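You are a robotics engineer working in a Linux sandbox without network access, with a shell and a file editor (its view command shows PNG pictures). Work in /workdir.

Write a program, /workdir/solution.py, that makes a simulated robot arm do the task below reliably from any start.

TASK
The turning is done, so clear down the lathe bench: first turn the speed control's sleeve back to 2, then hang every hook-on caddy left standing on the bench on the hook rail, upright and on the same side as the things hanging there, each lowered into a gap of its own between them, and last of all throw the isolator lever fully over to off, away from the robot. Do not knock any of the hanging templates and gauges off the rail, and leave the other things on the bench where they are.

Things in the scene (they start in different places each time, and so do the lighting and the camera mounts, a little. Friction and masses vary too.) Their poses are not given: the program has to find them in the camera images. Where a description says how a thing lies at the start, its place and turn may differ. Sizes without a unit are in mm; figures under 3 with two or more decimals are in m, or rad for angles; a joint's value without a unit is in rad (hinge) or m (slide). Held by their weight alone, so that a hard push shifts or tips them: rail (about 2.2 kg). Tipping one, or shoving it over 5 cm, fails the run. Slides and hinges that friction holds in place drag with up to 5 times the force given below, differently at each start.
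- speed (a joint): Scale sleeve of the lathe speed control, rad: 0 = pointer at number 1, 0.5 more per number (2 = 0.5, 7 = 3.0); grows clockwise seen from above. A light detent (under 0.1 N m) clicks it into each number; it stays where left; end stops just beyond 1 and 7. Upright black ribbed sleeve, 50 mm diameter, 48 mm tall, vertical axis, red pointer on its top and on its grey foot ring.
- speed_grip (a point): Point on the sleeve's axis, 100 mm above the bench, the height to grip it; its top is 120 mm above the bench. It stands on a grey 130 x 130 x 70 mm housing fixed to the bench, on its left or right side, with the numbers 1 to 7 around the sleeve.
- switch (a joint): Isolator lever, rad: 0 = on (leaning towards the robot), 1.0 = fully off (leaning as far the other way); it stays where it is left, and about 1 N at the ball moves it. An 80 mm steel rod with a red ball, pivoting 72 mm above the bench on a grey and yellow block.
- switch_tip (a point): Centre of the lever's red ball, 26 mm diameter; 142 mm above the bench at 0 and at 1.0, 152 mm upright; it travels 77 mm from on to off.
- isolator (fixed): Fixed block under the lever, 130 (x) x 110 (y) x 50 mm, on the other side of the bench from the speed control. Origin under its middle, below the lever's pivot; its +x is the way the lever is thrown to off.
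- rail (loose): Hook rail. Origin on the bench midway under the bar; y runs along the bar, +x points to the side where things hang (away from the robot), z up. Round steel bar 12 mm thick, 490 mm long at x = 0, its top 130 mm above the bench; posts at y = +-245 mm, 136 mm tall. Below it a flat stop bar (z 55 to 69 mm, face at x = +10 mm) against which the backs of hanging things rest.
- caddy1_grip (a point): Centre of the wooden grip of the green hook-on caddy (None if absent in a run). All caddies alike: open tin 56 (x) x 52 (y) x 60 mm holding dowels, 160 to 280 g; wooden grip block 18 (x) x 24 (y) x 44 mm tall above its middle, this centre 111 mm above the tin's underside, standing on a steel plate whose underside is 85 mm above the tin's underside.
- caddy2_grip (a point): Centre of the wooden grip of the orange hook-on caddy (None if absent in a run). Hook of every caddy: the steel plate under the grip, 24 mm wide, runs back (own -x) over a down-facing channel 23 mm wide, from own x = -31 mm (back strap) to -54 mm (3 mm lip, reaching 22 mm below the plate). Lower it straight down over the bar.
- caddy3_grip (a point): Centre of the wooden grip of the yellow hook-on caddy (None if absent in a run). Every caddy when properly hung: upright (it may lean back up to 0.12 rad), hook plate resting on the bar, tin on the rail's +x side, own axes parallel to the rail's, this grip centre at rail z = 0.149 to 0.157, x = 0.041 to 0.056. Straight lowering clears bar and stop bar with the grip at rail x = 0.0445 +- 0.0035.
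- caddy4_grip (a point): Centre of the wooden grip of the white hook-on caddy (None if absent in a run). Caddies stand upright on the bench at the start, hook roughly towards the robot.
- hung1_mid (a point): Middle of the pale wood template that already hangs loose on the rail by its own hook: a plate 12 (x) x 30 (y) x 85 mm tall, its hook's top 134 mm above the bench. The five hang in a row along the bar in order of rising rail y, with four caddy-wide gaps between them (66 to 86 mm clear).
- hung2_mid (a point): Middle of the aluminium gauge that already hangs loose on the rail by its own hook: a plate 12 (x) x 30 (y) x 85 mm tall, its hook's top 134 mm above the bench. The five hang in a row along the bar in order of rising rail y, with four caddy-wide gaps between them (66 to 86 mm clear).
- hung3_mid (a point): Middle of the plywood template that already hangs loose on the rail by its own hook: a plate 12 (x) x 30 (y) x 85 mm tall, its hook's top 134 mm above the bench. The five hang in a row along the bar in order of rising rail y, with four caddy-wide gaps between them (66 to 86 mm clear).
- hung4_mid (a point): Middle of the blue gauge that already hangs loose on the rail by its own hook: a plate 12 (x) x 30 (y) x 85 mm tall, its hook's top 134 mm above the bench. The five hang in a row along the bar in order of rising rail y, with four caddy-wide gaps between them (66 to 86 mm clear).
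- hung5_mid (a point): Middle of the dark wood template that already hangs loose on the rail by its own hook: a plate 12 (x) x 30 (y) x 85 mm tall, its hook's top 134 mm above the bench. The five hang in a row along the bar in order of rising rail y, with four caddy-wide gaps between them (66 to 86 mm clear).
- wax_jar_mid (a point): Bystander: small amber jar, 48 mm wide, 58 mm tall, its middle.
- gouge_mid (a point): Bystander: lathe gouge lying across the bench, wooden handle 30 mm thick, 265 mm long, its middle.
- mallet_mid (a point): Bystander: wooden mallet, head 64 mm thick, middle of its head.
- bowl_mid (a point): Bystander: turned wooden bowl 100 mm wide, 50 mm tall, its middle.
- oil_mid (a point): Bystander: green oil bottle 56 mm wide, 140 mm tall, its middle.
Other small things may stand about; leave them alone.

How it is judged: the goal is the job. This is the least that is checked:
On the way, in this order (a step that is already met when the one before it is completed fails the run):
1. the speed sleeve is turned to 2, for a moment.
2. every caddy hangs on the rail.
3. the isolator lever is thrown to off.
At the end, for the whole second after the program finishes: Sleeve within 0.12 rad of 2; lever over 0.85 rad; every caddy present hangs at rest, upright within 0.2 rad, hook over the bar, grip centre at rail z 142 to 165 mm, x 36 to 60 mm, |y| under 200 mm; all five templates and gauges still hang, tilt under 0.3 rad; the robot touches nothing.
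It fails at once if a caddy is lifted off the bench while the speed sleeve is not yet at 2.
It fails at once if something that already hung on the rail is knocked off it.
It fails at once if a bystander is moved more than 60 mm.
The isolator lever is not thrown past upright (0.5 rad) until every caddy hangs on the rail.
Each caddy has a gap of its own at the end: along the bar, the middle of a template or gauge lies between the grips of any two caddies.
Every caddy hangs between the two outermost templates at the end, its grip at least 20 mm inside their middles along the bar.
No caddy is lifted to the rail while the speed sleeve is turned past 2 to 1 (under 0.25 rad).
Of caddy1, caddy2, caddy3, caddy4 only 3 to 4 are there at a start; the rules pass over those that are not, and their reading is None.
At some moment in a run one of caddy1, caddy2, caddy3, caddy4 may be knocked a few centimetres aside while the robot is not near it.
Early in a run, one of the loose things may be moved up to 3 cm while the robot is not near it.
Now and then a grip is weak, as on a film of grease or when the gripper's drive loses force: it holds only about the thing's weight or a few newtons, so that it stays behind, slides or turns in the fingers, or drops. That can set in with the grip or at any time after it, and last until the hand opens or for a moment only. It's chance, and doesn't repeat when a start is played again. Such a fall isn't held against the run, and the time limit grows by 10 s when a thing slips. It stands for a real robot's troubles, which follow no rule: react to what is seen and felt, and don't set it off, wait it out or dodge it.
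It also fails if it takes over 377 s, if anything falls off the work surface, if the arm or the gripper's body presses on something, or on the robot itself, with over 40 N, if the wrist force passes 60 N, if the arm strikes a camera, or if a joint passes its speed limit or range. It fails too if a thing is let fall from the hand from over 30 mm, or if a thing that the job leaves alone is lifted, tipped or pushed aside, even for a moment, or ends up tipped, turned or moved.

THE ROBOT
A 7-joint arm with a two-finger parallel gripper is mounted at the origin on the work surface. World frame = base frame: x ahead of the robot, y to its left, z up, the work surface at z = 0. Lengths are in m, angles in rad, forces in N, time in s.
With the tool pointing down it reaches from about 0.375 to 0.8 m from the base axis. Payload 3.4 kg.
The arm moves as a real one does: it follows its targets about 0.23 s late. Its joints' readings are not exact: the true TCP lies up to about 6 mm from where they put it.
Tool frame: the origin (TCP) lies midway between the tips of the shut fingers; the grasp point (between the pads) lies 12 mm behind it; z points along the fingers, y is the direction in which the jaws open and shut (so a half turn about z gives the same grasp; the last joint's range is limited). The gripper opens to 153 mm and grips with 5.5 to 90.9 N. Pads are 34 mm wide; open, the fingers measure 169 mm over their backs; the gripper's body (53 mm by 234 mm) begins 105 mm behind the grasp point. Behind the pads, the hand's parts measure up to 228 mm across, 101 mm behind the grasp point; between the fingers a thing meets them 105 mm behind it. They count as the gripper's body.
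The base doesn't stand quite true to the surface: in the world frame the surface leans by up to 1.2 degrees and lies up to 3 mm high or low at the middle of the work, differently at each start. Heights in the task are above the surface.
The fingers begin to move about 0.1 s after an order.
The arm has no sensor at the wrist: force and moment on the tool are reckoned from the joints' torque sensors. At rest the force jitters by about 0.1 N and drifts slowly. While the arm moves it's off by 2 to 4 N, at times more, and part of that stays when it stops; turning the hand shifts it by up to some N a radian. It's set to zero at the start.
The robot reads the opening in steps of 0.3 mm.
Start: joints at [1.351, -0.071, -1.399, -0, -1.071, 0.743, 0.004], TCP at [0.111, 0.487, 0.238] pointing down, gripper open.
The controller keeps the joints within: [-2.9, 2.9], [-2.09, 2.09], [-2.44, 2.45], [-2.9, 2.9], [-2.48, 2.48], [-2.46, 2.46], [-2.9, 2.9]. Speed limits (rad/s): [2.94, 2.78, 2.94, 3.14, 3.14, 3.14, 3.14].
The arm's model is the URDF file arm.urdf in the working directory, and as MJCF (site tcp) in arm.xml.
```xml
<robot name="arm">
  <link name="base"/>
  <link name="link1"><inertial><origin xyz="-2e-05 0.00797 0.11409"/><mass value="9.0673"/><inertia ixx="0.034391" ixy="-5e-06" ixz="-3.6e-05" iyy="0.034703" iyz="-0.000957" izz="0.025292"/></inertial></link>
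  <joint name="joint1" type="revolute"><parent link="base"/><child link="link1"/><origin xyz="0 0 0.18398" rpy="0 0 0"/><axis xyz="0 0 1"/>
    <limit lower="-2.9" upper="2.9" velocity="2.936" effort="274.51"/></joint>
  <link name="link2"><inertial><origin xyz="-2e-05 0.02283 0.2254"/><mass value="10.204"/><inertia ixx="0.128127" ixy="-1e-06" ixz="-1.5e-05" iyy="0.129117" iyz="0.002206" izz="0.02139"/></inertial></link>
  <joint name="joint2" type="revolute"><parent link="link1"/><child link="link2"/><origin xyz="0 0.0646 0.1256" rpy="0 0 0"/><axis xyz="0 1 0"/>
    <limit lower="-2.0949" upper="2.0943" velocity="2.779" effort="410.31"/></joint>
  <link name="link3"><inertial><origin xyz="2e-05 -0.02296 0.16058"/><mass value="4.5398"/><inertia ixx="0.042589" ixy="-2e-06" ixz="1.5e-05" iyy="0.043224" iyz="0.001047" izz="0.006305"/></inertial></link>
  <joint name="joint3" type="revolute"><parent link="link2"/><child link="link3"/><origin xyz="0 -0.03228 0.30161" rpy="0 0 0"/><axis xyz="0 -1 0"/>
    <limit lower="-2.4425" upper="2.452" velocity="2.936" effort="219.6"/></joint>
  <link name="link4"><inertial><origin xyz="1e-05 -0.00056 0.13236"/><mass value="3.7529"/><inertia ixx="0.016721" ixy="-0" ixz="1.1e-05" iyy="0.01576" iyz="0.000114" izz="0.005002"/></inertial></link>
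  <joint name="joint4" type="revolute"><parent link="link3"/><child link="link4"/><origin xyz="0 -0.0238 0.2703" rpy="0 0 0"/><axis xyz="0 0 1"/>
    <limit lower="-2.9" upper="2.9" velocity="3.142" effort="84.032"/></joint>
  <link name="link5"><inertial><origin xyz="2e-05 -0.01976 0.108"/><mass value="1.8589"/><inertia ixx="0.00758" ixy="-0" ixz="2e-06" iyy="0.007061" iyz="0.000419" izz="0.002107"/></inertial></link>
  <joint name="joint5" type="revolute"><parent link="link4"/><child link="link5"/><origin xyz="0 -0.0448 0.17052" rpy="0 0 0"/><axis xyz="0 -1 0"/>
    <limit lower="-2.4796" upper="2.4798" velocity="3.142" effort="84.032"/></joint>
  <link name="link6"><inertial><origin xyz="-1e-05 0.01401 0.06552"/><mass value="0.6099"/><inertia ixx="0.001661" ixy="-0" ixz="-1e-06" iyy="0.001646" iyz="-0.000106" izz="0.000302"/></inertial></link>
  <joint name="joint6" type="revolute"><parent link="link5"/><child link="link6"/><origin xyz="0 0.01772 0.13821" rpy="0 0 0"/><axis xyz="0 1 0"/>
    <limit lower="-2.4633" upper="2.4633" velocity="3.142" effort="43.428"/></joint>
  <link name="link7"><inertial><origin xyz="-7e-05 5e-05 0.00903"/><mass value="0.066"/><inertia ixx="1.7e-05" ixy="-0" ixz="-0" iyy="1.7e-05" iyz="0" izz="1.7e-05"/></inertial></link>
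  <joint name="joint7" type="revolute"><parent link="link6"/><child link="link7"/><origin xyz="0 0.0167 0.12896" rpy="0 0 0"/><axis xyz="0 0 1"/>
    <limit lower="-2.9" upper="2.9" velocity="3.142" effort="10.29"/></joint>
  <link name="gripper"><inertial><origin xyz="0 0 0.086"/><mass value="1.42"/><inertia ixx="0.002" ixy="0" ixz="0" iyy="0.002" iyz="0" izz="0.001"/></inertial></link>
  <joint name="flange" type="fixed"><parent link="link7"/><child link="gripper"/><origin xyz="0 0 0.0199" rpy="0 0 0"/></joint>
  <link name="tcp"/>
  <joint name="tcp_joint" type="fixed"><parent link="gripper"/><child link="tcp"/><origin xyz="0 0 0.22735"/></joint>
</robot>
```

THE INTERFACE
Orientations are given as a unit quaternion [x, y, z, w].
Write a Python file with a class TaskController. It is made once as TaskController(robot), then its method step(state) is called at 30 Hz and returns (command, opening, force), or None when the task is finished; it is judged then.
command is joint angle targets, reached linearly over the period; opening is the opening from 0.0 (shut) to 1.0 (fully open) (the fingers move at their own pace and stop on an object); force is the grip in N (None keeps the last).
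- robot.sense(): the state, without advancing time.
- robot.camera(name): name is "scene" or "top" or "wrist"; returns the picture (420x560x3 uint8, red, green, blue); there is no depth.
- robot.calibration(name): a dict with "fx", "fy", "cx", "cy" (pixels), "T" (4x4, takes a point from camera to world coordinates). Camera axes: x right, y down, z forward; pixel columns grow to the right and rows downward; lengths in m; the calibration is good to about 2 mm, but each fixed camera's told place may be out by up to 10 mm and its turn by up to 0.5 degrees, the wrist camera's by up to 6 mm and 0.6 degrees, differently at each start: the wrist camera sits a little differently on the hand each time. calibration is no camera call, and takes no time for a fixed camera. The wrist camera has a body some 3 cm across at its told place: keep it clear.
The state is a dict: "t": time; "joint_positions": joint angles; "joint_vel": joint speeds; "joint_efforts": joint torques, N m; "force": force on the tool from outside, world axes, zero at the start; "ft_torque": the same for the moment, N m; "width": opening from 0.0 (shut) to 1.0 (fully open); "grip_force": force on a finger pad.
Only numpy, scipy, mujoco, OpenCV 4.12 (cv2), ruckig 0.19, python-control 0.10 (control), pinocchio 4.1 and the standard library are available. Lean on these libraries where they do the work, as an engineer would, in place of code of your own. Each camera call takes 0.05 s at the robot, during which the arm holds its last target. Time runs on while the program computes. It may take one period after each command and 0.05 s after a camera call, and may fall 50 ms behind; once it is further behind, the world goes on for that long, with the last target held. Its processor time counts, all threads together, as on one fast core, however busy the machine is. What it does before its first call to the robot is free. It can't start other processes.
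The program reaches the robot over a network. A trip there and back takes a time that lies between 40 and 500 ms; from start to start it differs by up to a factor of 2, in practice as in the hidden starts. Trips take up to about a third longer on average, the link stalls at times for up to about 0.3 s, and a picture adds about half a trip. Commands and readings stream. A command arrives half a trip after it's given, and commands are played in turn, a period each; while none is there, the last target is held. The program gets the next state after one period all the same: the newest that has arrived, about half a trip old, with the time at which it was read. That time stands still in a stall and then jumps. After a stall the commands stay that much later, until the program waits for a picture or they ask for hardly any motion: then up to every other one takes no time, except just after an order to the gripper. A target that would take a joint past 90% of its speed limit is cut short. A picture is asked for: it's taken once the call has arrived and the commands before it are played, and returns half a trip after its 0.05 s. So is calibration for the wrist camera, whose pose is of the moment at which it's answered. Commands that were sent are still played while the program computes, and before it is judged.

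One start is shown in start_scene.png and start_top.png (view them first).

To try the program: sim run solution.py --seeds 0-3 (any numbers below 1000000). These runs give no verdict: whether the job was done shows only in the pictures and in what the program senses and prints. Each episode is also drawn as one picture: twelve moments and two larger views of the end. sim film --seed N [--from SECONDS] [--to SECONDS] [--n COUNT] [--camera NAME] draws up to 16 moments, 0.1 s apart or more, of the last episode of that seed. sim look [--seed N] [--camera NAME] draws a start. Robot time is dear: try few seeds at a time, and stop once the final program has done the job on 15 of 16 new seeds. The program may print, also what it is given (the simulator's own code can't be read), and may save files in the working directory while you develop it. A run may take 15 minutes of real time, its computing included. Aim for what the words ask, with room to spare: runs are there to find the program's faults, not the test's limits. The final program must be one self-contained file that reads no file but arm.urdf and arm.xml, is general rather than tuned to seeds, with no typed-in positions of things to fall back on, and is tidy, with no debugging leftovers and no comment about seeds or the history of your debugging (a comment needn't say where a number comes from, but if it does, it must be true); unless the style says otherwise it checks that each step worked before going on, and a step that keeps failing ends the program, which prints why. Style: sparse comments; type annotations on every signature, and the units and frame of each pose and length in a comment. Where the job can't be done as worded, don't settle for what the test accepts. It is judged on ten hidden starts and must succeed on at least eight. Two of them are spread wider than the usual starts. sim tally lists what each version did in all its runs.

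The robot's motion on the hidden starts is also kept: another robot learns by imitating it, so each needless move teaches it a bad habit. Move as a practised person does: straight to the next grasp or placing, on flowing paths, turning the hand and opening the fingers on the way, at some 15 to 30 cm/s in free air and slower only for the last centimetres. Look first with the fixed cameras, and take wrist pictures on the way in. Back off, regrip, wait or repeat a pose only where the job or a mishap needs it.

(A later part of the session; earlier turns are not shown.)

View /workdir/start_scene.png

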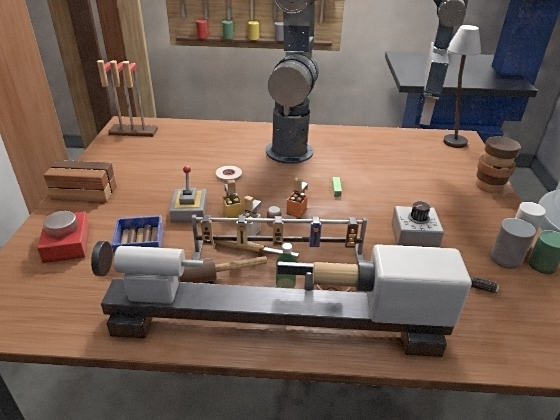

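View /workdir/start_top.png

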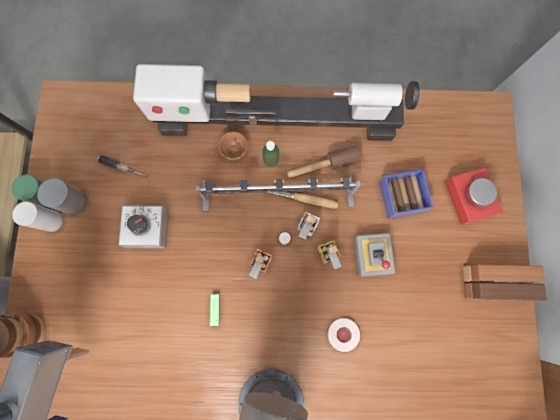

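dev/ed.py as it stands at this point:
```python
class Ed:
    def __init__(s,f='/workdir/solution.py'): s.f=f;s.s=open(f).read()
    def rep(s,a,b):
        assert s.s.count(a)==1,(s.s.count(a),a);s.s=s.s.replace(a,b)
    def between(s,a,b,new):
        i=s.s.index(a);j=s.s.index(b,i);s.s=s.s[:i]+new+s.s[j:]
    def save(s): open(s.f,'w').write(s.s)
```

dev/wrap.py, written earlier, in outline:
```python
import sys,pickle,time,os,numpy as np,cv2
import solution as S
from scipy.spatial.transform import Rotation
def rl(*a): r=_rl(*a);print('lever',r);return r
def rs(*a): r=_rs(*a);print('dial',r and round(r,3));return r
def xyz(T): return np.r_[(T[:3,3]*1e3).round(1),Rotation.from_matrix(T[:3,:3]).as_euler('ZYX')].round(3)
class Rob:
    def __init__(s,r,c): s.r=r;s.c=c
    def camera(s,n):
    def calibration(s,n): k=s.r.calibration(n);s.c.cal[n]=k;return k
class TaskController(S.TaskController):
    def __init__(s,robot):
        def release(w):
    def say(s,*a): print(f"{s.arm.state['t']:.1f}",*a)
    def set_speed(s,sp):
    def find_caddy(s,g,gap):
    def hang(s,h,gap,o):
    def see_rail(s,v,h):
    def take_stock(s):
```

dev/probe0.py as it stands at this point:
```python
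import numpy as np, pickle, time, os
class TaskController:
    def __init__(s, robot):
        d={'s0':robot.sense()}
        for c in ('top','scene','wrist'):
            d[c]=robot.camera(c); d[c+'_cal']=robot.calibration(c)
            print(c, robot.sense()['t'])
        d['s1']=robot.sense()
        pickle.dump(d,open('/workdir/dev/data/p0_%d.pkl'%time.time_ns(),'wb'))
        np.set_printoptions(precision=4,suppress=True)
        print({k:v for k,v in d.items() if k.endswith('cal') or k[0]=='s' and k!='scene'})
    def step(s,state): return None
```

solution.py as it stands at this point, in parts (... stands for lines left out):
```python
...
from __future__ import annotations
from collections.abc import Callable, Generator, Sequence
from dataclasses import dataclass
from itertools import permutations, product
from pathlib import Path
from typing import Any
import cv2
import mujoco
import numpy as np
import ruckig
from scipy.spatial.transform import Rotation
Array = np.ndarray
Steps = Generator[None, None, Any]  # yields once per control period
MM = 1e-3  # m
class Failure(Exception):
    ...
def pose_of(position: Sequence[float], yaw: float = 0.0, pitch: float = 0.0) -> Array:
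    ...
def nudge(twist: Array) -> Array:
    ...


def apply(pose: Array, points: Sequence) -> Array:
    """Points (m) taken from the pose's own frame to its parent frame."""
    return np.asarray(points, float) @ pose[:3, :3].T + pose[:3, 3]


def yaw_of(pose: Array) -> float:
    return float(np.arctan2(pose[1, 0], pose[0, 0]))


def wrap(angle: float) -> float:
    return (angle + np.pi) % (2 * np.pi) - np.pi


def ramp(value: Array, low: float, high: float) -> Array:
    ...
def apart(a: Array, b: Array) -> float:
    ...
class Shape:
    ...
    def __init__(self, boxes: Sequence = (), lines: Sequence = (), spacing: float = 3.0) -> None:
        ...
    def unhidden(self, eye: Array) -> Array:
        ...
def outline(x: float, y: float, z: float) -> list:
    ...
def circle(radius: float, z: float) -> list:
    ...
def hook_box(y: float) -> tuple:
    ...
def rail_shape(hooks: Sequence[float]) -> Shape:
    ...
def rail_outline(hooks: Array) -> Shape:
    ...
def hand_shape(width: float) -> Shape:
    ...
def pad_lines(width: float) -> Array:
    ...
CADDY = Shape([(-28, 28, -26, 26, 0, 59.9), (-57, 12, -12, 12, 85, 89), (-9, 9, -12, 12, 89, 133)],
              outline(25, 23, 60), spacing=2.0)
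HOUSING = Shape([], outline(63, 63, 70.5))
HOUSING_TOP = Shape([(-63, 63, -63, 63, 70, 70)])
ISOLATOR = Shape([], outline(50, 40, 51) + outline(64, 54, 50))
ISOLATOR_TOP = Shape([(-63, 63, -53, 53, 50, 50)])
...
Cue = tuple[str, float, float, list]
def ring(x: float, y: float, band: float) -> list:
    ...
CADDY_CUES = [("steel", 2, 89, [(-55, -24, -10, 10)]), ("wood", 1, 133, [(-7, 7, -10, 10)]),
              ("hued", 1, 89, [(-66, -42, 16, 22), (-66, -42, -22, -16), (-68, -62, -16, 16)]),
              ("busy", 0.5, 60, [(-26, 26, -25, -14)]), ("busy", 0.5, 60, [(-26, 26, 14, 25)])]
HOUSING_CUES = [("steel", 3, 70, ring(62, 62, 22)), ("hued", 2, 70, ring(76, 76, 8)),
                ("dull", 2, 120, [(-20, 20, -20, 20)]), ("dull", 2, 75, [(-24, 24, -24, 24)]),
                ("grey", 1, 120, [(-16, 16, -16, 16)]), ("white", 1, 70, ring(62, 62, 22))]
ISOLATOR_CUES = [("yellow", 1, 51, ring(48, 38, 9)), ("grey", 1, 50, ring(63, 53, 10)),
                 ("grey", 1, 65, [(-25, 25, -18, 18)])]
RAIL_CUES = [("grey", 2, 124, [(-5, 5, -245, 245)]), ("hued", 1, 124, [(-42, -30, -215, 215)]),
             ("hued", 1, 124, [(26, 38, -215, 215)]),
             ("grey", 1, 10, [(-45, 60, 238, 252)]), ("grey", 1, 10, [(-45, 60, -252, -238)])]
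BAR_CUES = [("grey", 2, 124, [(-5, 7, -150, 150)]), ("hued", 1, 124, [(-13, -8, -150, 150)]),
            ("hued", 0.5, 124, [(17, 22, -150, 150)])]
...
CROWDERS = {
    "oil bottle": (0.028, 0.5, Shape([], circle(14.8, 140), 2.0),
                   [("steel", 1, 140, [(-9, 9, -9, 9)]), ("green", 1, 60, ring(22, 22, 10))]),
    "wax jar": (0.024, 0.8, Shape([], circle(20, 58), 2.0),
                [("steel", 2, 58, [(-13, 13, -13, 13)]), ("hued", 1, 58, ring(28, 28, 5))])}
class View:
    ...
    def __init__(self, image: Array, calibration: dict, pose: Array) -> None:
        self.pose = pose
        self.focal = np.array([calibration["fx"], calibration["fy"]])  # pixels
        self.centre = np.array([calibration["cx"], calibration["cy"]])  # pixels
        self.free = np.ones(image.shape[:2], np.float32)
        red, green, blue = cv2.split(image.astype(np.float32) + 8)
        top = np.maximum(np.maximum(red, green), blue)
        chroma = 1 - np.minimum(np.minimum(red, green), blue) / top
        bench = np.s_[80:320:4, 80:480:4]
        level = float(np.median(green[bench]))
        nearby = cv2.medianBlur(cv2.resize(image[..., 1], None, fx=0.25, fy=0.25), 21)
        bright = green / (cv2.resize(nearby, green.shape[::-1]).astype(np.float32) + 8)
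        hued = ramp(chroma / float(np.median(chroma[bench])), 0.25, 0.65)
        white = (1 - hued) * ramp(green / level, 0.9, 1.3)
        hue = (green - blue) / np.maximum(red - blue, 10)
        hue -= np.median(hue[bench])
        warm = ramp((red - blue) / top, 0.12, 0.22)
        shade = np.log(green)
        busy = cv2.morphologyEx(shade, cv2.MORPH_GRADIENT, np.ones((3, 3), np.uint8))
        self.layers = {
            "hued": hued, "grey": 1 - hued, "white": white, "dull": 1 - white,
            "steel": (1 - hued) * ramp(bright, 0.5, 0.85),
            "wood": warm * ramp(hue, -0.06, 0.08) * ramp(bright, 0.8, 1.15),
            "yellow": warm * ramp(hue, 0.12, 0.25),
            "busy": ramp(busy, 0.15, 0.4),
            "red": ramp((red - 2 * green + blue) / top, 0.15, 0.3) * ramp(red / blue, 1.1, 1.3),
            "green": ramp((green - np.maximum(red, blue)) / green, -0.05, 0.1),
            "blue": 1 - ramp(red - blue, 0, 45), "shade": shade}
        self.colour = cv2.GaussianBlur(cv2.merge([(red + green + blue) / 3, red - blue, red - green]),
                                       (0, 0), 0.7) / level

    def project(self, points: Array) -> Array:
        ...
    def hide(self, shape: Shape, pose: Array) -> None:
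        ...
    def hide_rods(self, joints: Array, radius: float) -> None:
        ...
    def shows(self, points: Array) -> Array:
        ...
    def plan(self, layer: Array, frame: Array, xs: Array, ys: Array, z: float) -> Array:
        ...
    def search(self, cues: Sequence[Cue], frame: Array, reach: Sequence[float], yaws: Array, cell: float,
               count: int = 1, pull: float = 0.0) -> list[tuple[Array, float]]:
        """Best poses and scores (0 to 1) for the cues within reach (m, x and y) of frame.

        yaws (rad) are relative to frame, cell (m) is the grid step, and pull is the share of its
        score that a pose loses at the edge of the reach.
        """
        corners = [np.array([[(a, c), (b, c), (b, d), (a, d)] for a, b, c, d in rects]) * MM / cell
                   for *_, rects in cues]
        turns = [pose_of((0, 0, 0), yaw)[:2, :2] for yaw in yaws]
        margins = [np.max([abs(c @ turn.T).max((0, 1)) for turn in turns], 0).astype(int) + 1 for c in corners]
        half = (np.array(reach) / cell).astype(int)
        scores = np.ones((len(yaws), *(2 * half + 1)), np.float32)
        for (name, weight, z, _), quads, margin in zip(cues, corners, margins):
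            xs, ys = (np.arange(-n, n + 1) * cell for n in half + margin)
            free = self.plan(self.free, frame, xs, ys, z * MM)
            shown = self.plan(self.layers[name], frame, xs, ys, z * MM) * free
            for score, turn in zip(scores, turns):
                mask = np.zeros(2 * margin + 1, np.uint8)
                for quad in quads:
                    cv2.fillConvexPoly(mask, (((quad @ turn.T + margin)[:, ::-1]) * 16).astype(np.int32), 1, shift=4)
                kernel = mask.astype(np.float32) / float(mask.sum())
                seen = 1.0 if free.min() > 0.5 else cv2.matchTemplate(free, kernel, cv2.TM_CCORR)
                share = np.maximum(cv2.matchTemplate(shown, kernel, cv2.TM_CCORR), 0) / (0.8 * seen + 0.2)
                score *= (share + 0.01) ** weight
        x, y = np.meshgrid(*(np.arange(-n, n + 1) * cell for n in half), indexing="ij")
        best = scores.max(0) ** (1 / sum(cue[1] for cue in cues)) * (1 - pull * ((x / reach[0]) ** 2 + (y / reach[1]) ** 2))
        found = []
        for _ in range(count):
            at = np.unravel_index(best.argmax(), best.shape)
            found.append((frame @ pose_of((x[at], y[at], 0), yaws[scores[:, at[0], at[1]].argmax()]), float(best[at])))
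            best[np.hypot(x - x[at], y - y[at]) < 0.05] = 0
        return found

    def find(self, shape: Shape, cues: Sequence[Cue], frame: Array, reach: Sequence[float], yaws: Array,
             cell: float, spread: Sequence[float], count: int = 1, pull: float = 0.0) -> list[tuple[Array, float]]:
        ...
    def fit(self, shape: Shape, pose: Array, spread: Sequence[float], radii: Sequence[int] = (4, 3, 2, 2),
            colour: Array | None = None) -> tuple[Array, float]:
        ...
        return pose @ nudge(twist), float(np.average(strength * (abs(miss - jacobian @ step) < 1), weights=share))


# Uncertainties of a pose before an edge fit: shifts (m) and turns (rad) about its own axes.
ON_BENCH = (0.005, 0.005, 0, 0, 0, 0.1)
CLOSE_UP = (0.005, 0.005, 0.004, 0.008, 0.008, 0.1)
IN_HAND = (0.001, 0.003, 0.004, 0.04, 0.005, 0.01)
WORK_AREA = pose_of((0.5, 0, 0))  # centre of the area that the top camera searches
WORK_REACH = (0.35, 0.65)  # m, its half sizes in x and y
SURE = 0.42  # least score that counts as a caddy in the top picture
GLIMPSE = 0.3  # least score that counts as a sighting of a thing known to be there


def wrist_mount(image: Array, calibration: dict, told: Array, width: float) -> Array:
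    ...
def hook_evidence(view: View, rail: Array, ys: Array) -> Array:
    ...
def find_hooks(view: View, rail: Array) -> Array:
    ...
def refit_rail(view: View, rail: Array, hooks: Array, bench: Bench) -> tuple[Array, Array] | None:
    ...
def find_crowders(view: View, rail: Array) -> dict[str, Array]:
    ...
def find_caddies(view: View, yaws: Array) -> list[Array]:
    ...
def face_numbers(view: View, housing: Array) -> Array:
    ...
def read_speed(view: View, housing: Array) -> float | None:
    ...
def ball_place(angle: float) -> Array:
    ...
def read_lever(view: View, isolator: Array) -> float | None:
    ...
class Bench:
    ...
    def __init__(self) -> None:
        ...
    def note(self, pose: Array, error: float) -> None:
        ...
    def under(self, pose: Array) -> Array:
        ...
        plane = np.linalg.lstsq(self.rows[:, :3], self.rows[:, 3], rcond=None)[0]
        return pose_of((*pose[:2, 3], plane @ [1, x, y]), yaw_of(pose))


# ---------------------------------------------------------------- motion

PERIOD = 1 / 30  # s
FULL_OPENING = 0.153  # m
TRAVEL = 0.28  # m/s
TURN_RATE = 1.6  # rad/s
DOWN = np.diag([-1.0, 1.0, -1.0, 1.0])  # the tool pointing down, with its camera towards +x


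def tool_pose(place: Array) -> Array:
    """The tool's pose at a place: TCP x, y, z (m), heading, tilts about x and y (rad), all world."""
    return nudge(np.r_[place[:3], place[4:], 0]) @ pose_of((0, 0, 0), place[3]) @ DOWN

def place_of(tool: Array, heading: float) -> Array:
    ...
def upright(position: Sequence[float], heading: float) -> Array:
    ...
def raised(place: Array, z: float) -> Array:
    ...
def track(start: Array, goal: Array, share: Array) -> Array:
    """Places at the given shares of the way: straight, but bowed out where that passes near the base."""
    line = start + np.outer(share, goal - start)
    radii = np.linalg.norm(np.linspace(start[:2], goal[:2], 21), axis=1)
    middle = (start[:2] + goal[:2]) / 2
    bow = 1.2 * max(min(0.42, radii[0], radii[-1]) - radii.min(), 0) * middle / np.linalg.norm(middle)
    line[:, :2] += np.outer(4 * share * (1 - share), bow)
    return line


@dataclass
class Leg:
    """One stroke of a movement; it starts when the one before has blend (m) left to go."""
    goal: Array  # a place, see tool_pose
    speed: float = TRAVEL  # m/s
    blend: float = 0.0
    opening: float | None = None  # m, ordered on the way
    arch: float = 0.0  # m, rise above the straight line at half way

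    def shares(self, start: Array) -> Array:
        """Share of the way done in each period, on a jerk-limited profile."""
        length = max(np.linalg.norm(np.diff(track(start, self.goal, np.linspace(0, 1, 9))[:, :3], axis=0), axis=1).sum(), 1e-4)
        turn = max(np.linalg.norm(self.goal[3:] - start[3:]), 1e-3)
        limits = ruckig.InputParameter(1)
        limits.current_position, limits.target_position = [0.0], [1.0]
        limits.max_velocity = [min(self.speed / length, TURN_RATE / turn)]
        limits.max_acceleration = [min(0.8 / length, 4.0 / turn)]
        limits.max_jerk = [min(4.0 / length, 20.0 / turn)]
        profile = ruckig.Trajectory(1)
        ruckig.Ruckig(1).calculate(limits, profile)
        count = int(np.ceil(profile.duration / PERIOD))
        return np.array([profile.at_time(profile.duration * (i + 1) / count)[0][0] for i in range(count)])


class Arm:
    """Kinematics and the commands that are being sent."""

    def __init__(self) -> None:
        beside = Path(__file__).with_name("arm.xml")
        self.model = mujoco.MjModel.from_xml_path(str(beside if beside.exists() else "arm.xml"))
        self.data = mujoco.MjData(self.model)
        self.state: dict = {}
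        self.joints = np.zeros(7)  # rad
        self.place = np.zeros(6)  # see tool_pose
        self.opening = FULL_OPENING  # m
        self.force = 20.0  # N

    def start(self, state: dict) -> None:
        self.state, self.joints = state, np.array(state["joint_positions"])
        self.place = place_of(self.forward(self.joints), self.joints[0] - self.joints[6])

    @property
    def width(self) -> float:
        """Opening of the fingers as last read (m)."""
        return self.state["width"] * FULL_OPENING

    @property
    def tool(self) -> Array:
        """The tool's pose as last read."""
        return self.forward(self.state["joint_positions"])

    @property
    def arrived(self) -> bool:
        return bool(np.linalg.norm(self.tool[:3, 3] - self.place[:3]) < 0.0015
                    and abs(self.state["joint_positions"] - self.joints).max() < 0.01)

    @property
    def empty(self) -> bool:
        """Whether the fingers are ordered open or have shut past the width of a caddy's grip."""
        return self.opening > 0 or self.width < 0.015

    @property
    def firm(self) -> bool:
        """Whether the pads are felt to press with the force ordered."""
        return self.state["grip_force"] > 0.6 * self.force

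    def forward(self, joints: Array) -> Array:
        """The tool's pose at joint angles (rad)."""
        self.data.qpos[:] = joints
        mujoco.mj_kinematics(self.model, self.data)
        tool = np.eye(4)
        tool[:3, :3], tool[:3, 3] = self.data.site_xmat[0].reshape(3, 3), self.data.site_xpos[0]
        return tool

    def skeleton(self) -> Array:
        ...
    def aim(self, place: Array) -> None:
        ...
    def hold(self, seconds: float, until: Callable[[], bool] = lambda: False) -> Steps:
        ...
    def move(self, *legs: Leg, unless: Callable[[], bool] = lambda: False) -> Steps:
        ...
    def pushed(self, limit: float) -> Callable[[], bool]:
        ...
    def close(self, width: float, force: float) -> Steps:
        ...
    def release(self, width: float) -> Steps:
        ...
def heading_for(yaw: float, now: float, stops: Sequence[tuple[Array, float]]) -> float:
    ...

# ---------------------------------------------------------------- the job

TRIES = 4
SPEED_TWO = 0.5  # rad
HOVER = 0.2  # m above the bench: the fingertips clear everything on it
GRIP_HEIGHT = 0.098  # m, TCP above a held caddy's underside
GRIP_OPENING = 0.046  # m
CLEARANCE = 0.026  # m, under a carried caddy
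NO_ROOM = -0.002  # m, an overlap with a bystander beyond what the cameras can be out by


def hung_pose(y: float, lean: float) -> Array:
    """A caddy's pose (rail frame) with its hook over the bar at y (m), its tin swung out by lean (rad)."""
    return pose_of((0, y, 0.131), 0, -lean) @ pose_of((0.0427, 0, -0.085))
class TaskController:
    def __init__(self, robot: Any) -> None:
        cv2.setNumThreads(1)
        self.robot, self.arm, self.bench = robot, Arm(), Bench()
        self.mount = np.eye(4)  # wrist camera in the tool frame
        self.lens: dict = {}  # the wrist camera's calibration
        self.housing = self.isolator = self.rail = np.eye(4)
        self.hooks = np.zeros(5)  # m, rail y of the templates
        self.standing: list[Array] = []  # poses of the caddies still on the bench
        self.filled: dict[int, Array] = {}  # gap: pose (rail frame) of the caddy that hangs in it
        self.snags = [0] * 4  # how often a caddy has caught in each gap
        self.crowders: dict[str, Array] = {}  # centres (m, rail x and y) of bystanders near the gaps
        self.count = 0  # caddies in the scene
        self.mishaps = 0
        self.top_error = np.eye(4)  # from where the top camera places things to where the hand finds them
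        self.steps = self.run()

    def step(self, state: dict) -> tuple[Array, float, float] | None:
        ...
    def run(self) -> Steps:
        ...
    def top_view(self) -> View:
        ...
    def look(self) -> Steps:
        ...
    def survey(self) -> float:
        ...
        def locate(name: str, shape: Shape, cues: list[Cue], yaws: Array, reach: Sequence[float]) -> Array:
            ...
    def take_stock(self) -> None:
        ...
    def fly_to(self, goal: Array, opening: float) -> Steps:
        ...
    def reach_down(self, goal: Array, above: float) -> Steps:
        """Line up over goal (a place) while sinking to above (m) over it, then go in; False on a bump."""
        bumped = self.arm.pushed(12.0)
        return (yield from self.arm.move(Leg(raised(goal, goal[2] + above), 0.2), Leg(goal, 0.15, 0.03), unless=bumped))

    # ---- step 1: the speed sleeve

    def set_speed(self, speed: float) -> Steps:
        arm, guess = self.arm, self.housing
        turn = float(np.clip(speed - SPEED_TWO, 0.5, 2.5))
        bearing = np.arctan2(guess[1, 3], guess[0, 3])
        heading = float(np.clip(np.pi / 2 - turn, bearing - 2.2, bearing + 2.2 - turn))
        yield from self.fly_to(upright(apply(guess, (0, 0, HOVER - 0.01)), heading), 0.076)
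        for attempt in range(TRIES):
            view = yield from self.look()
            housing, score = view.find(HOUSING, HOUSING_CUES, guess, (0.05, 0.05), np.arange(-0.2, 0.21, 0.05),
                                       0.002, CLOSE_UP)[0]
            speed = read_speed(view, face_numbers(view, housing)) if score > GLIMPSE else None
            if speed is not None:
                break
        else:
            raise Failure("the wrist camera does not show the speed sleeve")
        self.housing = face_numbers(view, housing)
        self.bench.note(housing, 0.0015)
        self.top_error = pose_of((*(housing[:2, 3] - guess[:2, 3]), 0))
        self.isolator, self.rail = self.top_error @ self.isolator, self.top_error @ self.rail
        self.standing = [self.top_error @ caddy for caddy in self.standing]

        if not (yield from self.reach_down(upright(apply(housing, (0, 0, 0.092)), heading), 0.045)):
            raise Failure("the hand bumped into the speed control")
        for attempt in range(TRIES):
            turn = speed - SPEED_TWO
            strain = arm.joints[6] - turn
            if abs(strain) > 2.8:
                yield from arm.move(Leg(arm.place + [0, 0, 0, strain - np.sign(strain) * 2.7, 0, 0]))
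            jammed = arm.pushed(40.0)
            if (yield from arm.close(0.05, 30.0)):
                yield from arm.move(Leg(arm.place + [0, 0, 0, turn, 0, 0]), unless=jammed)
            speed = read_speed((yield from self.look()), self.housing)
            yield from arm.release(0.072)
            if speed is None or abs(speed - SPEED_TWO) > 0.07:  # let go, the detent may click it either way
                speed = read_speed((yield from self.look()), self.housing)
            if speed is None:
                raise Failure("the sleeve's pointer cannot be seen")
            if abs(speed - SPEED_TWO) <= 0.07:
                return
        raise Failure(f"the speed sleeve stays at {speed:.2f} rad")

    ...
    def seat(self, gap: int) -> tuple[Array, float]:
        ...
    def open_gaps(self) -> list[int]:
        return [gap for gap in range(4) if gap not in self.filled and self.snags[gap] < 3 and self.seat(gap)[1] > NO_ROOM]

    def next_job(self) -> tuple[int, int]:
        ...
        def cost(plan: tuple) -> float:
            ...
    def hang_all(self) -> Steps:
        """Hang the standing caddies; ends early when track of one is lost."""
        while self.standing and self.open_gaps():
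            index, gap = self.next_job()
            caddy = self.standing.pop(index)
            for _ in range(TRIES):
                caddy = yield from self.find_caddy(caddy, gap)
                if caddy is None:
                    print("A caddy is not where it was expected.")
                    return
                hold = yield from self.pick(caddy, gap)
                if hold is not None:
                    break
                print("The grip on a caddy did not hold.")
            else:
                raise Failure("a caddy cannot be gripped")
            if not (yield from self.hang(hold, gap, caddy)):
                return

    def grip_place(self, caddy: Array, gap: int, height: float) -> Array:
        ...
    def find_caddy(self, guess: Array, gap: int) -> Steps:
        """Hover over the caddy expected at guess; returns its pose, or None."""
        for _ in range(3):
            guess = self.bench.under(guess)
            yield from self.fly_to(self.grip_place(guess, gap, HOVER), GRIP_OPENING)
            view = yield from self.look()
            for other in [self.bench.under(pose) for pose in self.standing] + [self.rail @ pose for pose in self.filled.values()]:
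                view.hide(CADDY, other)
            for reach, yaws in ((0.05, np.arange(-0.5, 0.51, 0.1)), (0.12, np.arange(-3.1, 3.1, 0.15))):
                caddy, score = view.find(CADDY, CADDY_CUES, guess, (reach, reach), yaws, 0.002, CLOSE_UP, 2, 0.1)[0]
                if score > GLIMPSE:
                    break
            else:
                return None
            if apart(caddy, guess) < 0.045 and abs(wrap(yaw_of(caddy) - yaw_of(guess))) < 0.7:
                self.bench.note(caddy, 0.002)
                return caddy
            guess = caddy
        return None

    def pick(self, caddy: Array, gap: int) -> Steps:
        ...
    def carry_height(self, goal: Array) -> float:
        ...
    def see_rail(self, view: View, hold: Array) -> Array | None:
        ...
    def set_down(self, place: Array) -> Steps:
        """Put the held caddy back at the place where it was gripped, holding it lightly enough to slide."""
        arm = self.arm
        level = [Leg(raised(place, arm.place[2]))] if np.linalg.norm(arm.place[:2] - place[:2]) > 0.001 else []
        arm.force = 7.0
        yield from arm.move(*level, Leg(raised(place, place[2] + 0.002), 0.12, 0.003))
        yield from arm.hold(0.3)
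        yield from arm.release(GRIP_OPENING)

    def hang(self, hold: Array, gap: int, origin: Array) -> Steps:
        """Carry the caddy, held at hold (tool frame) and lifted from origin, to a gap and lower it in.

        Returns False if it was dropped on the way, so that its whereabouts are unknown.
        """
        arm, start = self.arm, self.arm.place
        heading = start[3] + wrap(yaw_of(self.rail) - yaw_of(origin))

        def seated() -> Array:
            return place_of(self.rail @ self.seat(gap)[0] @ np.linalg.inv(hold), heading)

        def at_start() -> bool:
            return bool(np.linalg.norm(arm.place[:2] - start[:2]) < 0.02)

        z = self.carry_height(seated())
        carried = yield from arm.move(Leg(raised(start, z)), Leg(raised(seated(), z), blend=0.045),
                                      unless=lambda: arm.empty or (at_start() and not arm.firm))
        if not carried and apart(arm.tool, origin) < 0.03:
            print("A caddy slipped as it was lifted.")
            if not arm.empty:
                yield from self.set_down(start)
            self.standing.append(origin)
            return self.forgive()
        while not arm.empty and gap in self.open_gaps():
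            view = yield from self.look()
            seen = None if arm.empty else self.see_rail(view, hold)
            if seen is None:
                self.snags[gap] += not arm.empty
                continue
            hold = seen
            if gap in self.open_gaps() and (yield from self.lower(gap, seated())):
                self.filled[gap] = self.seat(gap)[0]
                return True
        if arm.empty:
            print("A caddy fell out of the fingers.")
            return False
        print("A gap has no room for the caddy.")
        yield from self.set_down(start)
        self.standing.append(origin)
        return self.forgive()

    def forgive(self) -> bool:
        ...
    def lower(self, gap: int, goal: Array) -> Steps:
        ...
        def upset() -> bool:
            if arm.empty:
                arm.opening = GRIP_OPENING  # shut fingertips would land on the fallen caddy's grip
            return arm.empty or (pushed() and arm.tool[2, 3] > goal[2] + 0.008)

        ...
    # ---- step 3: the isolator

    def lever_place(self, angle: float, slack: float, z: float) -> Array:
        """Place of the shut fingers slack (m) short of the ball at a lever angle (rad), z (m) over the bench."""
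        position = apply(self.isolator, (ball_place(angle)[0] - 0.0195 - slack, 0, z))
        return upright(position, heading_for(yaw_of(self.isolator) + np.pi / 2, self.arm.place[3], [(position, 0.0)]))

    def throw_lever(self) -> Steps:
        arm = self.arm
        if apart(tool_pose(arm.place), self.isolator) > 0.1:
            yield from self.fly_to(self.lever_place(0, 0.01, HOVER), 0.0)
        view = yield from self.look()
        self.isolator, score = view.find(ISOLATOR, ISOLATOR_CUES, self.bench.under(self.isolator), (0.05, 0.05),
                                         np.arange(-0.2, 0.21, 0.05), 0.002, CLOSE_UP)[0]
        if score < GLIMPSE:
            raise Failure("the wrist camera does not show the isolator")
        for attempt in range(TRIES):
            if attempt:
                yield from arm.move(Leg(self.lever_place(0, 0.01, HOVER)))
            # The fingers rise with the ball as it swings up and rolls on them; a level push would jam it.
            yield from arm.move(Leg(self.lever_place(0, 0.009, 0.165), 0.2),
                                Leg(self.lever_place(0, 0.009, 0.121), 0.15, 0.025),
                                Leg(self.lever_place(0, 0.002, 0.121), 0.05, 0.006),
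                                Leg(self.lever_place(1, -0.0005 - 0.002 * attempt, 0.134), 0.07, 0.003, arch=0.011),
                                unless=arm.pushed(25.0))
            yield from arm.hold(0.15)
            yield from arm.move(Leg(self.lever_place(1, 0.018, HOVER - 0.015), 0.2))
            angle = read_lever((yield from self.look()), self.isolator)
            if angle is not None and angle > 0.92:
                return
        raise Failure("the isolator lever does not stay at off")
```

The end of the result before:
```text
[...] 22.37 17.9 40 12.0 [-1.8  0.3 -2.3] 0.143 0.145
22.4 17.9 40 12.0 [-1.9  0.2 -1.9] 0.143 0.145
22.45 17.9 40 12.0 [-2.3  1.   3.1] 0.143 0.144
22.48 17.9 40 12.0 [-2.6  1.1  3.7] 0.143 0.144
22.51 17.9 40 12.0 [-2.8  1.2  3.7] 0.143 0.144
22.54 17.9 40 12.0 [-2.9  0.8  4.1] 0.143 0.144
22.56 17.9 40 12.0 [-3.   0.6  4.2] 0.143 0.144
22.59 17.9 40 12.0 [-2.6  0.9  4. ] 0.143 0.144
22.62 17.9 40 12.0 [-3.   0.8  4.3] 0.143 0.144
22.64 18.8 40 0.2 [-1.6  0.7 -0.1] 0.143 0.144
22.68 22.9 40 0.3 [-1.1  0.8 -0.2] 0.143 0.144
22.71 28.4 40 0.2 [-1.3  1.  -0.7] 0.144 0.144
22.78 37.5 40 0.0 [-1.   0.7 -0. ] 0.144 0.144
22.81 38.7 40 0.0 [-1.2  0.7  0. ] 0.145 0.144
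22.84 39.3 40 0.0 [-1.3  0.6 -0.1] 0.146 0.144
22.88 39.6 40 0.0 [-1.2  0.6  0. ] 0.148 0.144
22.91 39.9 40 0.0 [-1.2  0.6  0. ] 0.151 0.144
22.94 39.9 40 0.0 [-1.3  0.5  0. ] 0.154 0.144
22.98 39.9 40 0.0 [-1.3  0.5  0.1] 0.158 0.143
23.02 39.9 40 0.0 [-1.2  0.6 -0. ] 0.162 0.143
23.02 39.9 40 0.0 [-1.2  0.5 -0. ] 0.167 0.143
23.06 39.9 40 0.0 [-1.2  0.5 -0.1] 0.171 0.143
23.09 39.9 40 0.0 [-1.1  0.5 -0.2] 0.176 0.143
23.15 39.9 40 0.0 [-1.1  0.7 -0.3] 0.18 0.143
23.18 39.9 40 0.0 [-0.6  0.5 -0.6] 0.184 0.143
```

```bash
cd /workdir && python - <<'E'
import sys;sys.path.insert(0,'/workdir/dev')
from ed import Ed
e=Ed()
e.between('''    @property
    def empty(self)''','''    @property
    def firm''','')
e.rep('''    def forward(self, joints''','''    def dropped(self) -> bool:
        """Whether the caddy has left the fingers; they then open, lest their shut tips land on its grip."""
        if self.width < 0.015:
            self.opening = GRIP_OPENING
        return self.opening > 0

    def forward(self, joints''')
e.rep("GRIP_OPENING = 0.046  # m\n","")
e.rep("FULL_OPENING = 0.153  # m\n","FULL_OPENING = 0.153  # m\nGRIP_OPENING = 0.046  # m, around a caddy's grip\n")
e.rep('''            if arm.empty:
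                arm.opening = GRIP_OPENING  # shut fingertips would land on the fallen caddy's grip
''','')
e.rep('''        yield from arm.move(*level, Leg(raised(place, place[2] + 0.002), 0.12, 0.003))
        yield from arm.hold(0.3)
''','''        yield from arm.move(*level, Leg(raised(place, place[2] + 0.002), 0.12, 0.003), unless=arm.dropped)
        yield from arm.hold(0.3, arm.dropped)
''')
e.s=e.s.replace('arm.empty','arm.dropped()')
e.rep('''            if seen is None:
                self.snags[gap] += not arm.dropped()
                continue
''','''            if seen is None:
                self.snags[gap] += 1
                continue
''')
e.rep('''            seen = None if arm.dropped() else self.see_rail(view, hold)
''','''            if arm.dropped():
                break
            seen = self.see_rail(view, hold)
''')
# tidying
e.rep('''        for attempt in range(TRIES):
            view = yield from self.look()
            housing''','''        for _ in range(TRIES):
            view = yield from self.look()
            housing''')
e.rep('''        for attempt in range(TRIES):
            turn = speed''','''        for _ in range(TRIES):
            turn = speed''')
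e.rep('''def yaw_of(pose: Array) -> float:
''','''def yaw_of(pose: Array) -> float:
    """Turn (rad) of a pose about its parent frame's z."""
''')
e.rep('''        best = scores.max(0) ** (1 / sum(cue[1] for cue in cues)) * (1 - pull * ((x / reach[0]) ** 2 + (y / reach[1]) ** 2))
''','''        best = scores.max(0) ** (1 / sum(cue[1] for cue in cues))
        best = best * (1 - pull * ((x / reach[0]) ** 2 + (y / reach[1]) ** 2))
''')
e.rep('''            found.append((frame @ pose_of((x[at], y[at], 0), yaws[scores[:, at[0], at[1]].argmax()]), float(best[at])))
''','''            yaw = yaws[scores[:, at[0], at[1]].argmax()]
            found.append((frame @ pose_of((x[at], y[at], 0), yaw), float(best[at])))
''')
e.rep('''        length = max(np.linalg.norm(np.diff(track(start, self.goal, np.linspace(0, 1, 9))[:, :3], axis=0), axis=1).sum(), 1e-4)
''','''        route = track(start, self.goal, np.linspace(0, 1, 9))[:, :3]  # m, world
        length = max(np.linalg.norm(np.diff(route, axis=0), axis=1).sum(), 1e-4)
''')
e.rep('''        return [gap for gap in range(4) if gap not in self.filled and self.snags[gap] < 3 and self.seat(gap)[1] > NO_ROOM]
''','''        return [gap for gap in range(4)
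                if gap not in self.filled and self.snags[gap] < 3 and self.seat(gap)[1] > NO_ROOM]
''')
e.rep('''            for other in [self.bench.under(pose) for pose in self.standing] + [self.rail @ pose for pose in self.filled.values()]:
                view.hide(CADDY, other)
''','''            for pose in self.standing:
                view.hide(CADDY, self.bench.under(pose))
            for pose in self.filled.values():
                view.hide(CADDY, self.rail @ pose)
''')
e.rep('''        self.pose = pose
''','''        self.pose = pose  # camera to world, m
''')
e.rep('''        self.mount = np.eye(4)  # wrist camera in the tool frame
''','''        self.mount = np.eye(4)  # pose of the wrist camera in the tool frame, m
''')
e.rep('''        self.housing = self.isolator = self.rail = np.eye(4)
''','''        self.housing = self.isolator = self.rail = np.eye(4)  # poses in the world frame, m
''')
e.rep("# poses of the caddies still on the bench","# poses (world, m) of the caddies still on the bench")
e.rep("# gap: pose (rail frame) of the caddy","# gap: pose (rail frame, m) of the caddy")
e.rep("# from where the top camera places things to where the hand finds them","# shift (world, m) from the top camera's places to the hand's")
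e.rep("# centre of the area that the top camera searches","# centre (world, m) of the area that the top camera searches")
e.rep("  # the tool pointing down, with its camera towards +x","  # pose (world) of the tool pointing down, its camera towards +x")
e.rep('''    def set_speed(self, speed: float) -> Steps:
''','''    def set_speed(self, speed: float) -> Steps:
        """Turn the sleeve to 2 from its setting, first guessed as speed (rad)."""
''')
e.rep('''    def throw_lever(self) -> Steps:
''','''    def throw_lever(self) -> Steps:
        """Push the ball over with the shut fingers; lever_place gives the frame and units of each stroke."""
''')
e.rep('''    blend: float = 0.0
''','''    blend: float = 0.0  # m
''')
e.rep('''    def arrived(self) -> bool:
''','''    def arrived(self) -> bool:
        """Whether the TCP (m, world) and the joints (rad) read close to their targets."""
''')
e.save()
E
awk 'length>120{print FILENAME":"FNR": "length}' solution.py; python -m pyflakes solution.py 2>&1|head; python - <<'E'
import ast,re
s=open('/workdir/solution.py').read();t=ast.parse(s)
for n in ast.walk(t):
    if isinstance(n,ast.FunctionDef):
        if n.returns is None or any(a.annotation is None and a.arg!='self' for a in n.args.args): print('ann',n.name)
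        if len(re.findall(r'\b'+n.name+r'\b',s))<2: print('unused',n.name)
        if not ast.get_docstring(n): print('nodoc',n.name)
for n in t.body:
    if isinstance(n,ast.Assign):
        k=n.targets[0].id
        if len(re.findall(r'\b'+k+r'\b',s))<2: print('unused',k)
for k in re.findall(r'"(\w+)": ',s):
    if s.count(f'"{k}"')<2: print('layer',k)
E
sed -n '/def set_down/,/def forgive/p' solution.py
```

```text
nodoc wrap
nodoc ramp
nodoc __init__
nodoc __init__
nodoc __init__
nodoc __init__
nodoc start
nodoc __init__
nodoc step
nodoc run
nodoc top_view
nodoc open_gaps
nodoc locate
nodoc cost
nodoc seated
nodoc at_start
nodoc upset
    def set_down(self, place: Array) -> Steps:
        """Put the held caddy back at the place where it was gripped, holding it lightly enough to slide."""
        arm = self.arm
        level = [Leg(raised(place, arm.place[2]))] if np.linalg.norm(arm.place[:2] - place[:2]) > 0.001 else []
        arm.force = 7.0
        yield from arm.move(*level, Leg(raised(place, place[2] + 0.002), 0.12, 0.003), unless=arm.dropped)
        yield from arm.hold(0.3, arm.dropped)
        yield from arm.release(GRIP_OPENING)

    def hang(self, hold: Array, gap: int, origin: Array) -> Steps:
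        """Carry the caddy, held at hold (tool frame) and lifted from origin, to a gap and lower it in.

        Returns False if it was dropped on the way, so that its whereabouts are unknown.
        """
        arm, start = self.arm, self.arm.place
        heading = start[3] + wrap(yaw_of(self.rail) - yaw_of(origin))

        def seated() -> Array:
            return place_of(self.rail @ self.seat(gap)[0] @ np.linalg.inv(hold), heading)

        def at_start() -> bool:
            return bool(np.linalg.norm(arm.place[:2] - start[:2]) < 0.02)

        z = self.carry_height(seated())
        carried = yield from arm.move(Leg(raised(start, z)), Leg(raised(seated(), z), blend=0.045),
                                      unless=lambda: arm.dropped() or (at_start() and not arm.firm))
        if not carried and apart(arm.tool, origin) < 0.03:
            print("A caddy slipped as it was lifted.")
            if not arm.dropped():
                yield from self.set_down(start)
            self.standing.append(origin)
            return self.forgive()
        while not arm.dropped() and gap in self.open_gaps():
            view = yield from self.look()
            if arm.dropped():
                break
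            seen = self.see_rail(view, hold)
            if seen is None:
                self.snags[gap] += 1
                continue
            hold = seen
            if gap in self.open_gaps() and (yield from self.lower(gap, seated())):
                self.filled[gap] = self.seat(gap)[0]
                return True
        if arm.dropped():
            print("A caddy fell out of the fingers.")
            return False
        print("A gap has no room for the caddy.")
        yield from self.set_down(start)
        self.standing.append(origin)
        return self.forgive()

    def forgive(self) -> bool:
```

```bash
cd /workdir && cat > dev/fault.py <<'E'
import sys
sys.path.insert(0,'/workdir/dev');sys.path.insert(0,'/workdir')
import wrap as W, solution as S, numpy as np
class TaskController(W.TaskController):
    """lets go for a moment while lowering: 100 mm up on the 1st carry, 70 mm up on the 3rd"""
    n=0;left=0;armed=False;low=False
    def hang(s,h,gap,o):
        s.n+=1;s.armed=s.n in(1,3);s.low=False
        return (yield from super().hang(h,gap,o))
    def lower(s,gap,goal):
        s.low=True;s.gz=goal[2];return (yield from super().lower(gap,goal))
    def step(s,st):
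        r=super().step(st)
        if r is None: return r
        if s.armed and s.low and s.arm.place[2]<s.gz+(.1 if s.n==1 else .07):
            s.armed=False;s.left=7;s.say('FAULT',s.n)
        if s.left: s.left-=1;return r[0],0.0215/S.FULL_OPENING,r[2]
        return r
E
sim run dev/fault.py --seeds 8 | cut -c1-240
```

```text
seed 8: ran (64.78 s, 2.34 s of it while the program computed)
  peaks (forces smoothed over 0.04 s; joint_speed as a share of its limit): {'wrist_N': 51.03, 'joint_speed': 0.5}
  printed:
    dial 2.994
    dial 2.983
    dial 0.501
    9.4 speed 2.99 [494.1   356.1    -6.6    -0.013   0.003  -0.006] [-0.001  0.001]
    12.0 found [472.4  210.2    0.64] -> [475.1   207.5    -0.7     0.634  -0.006  -0.006]
    16.4  inhand [-0.6    1.3    0.5   -0.001 -0.001 -0.002] rail [590.4   -45.9    -1.1     0.      0.008   0.   ] [-209.  -106.     3.   103.   221.9] {}
    17.2 FAULT 1
    A caddy fell out of the fingers.
    18.9 hang 3 False room 154.6
    21.6 stock {3: array([ 47.5  , 150.6  ,  -0.005])} [array([459.9  , -16.   ,   0.   ,  -0.141,   0.   ,   0.   ]), array([511.2  , 117.3  ,   0.   ,  -0.223,   0.   ,   0.   ]), array([ 534.2  , -116.6  ,    0.   ,   -0.212,    0.   ,  
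    25.4 found [459.9   -16.     -0.141] -> [460.1   -19.2     0.2    -0.15   -0.004  -0.009]
    30.0  inhand [-0.7   -0.4    0.2   -0.001 -0.002 -0.008] rail [592.    -41.9    -1.6     0.007   0.011  -0.   ] [-209.  -106.     3.   109.2  218.6] {}
    32.6 hang 2 True room 254.1
    35.0 found [511.2   117.3    -0.223] -> [511.4   113.4    -0.4    -0.229  -0.009  -0.009]
    39.8  inhand [-0.5   -0.5   -0.1   -0.001 -0.002 -0.01 ] rail [591.9   -37.9    -0.6     0.004   0.012   0.   ] [-209.  -106.     4.8  104.1  218.6] {}
    40.8 FAULT 3
    A caddy fell out of the fingers.
    42.8 hang 1 False room 274.4
    45.0 stock {1: array([ 50.1  , -54.9  ,  -0.013]), 2: array([46.   , 50.3  ,  0.013]), 3: array([ 46.7  , 151.4  ,   0.001])} [array([ 534.4  , -116.8  ,    0.   ,   -0.214,    0.   ,    0.   ])]
    48.5 found [ 534.4   -116.8     -0.214] -> [ 532.7   -118.8     -0.5     -0.212   -0.005   -0.01 ]
    52.8  inhand [-0.7   -0.6    0.2    0.001 -0.002 -0.012] rail [597.1   -36.9     0.4     0.005   0.009   0.   ] [-209.  -104.8    3.4  104.1  218.6] {}
    55.4 hang 0 True room 206.6
    57.8 stock {0: array([  50.1  , -158.9  ,    0.036]), 1: array([ 50.8  , -55.2  ,  -0.015]), 2: array([47.3 , 49.8 ,  0.01]), 3: array([ 47.   , 151.1  ,   0.001])} []
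    lever 1.0200000000000011
    Done: speed at 2, caddies hung, isolator off.
    /workdir/dev/data/run_1973489734.pkl
seed 8 drawn, picture: /workdir/pics/film_20_8.png
1 run
```

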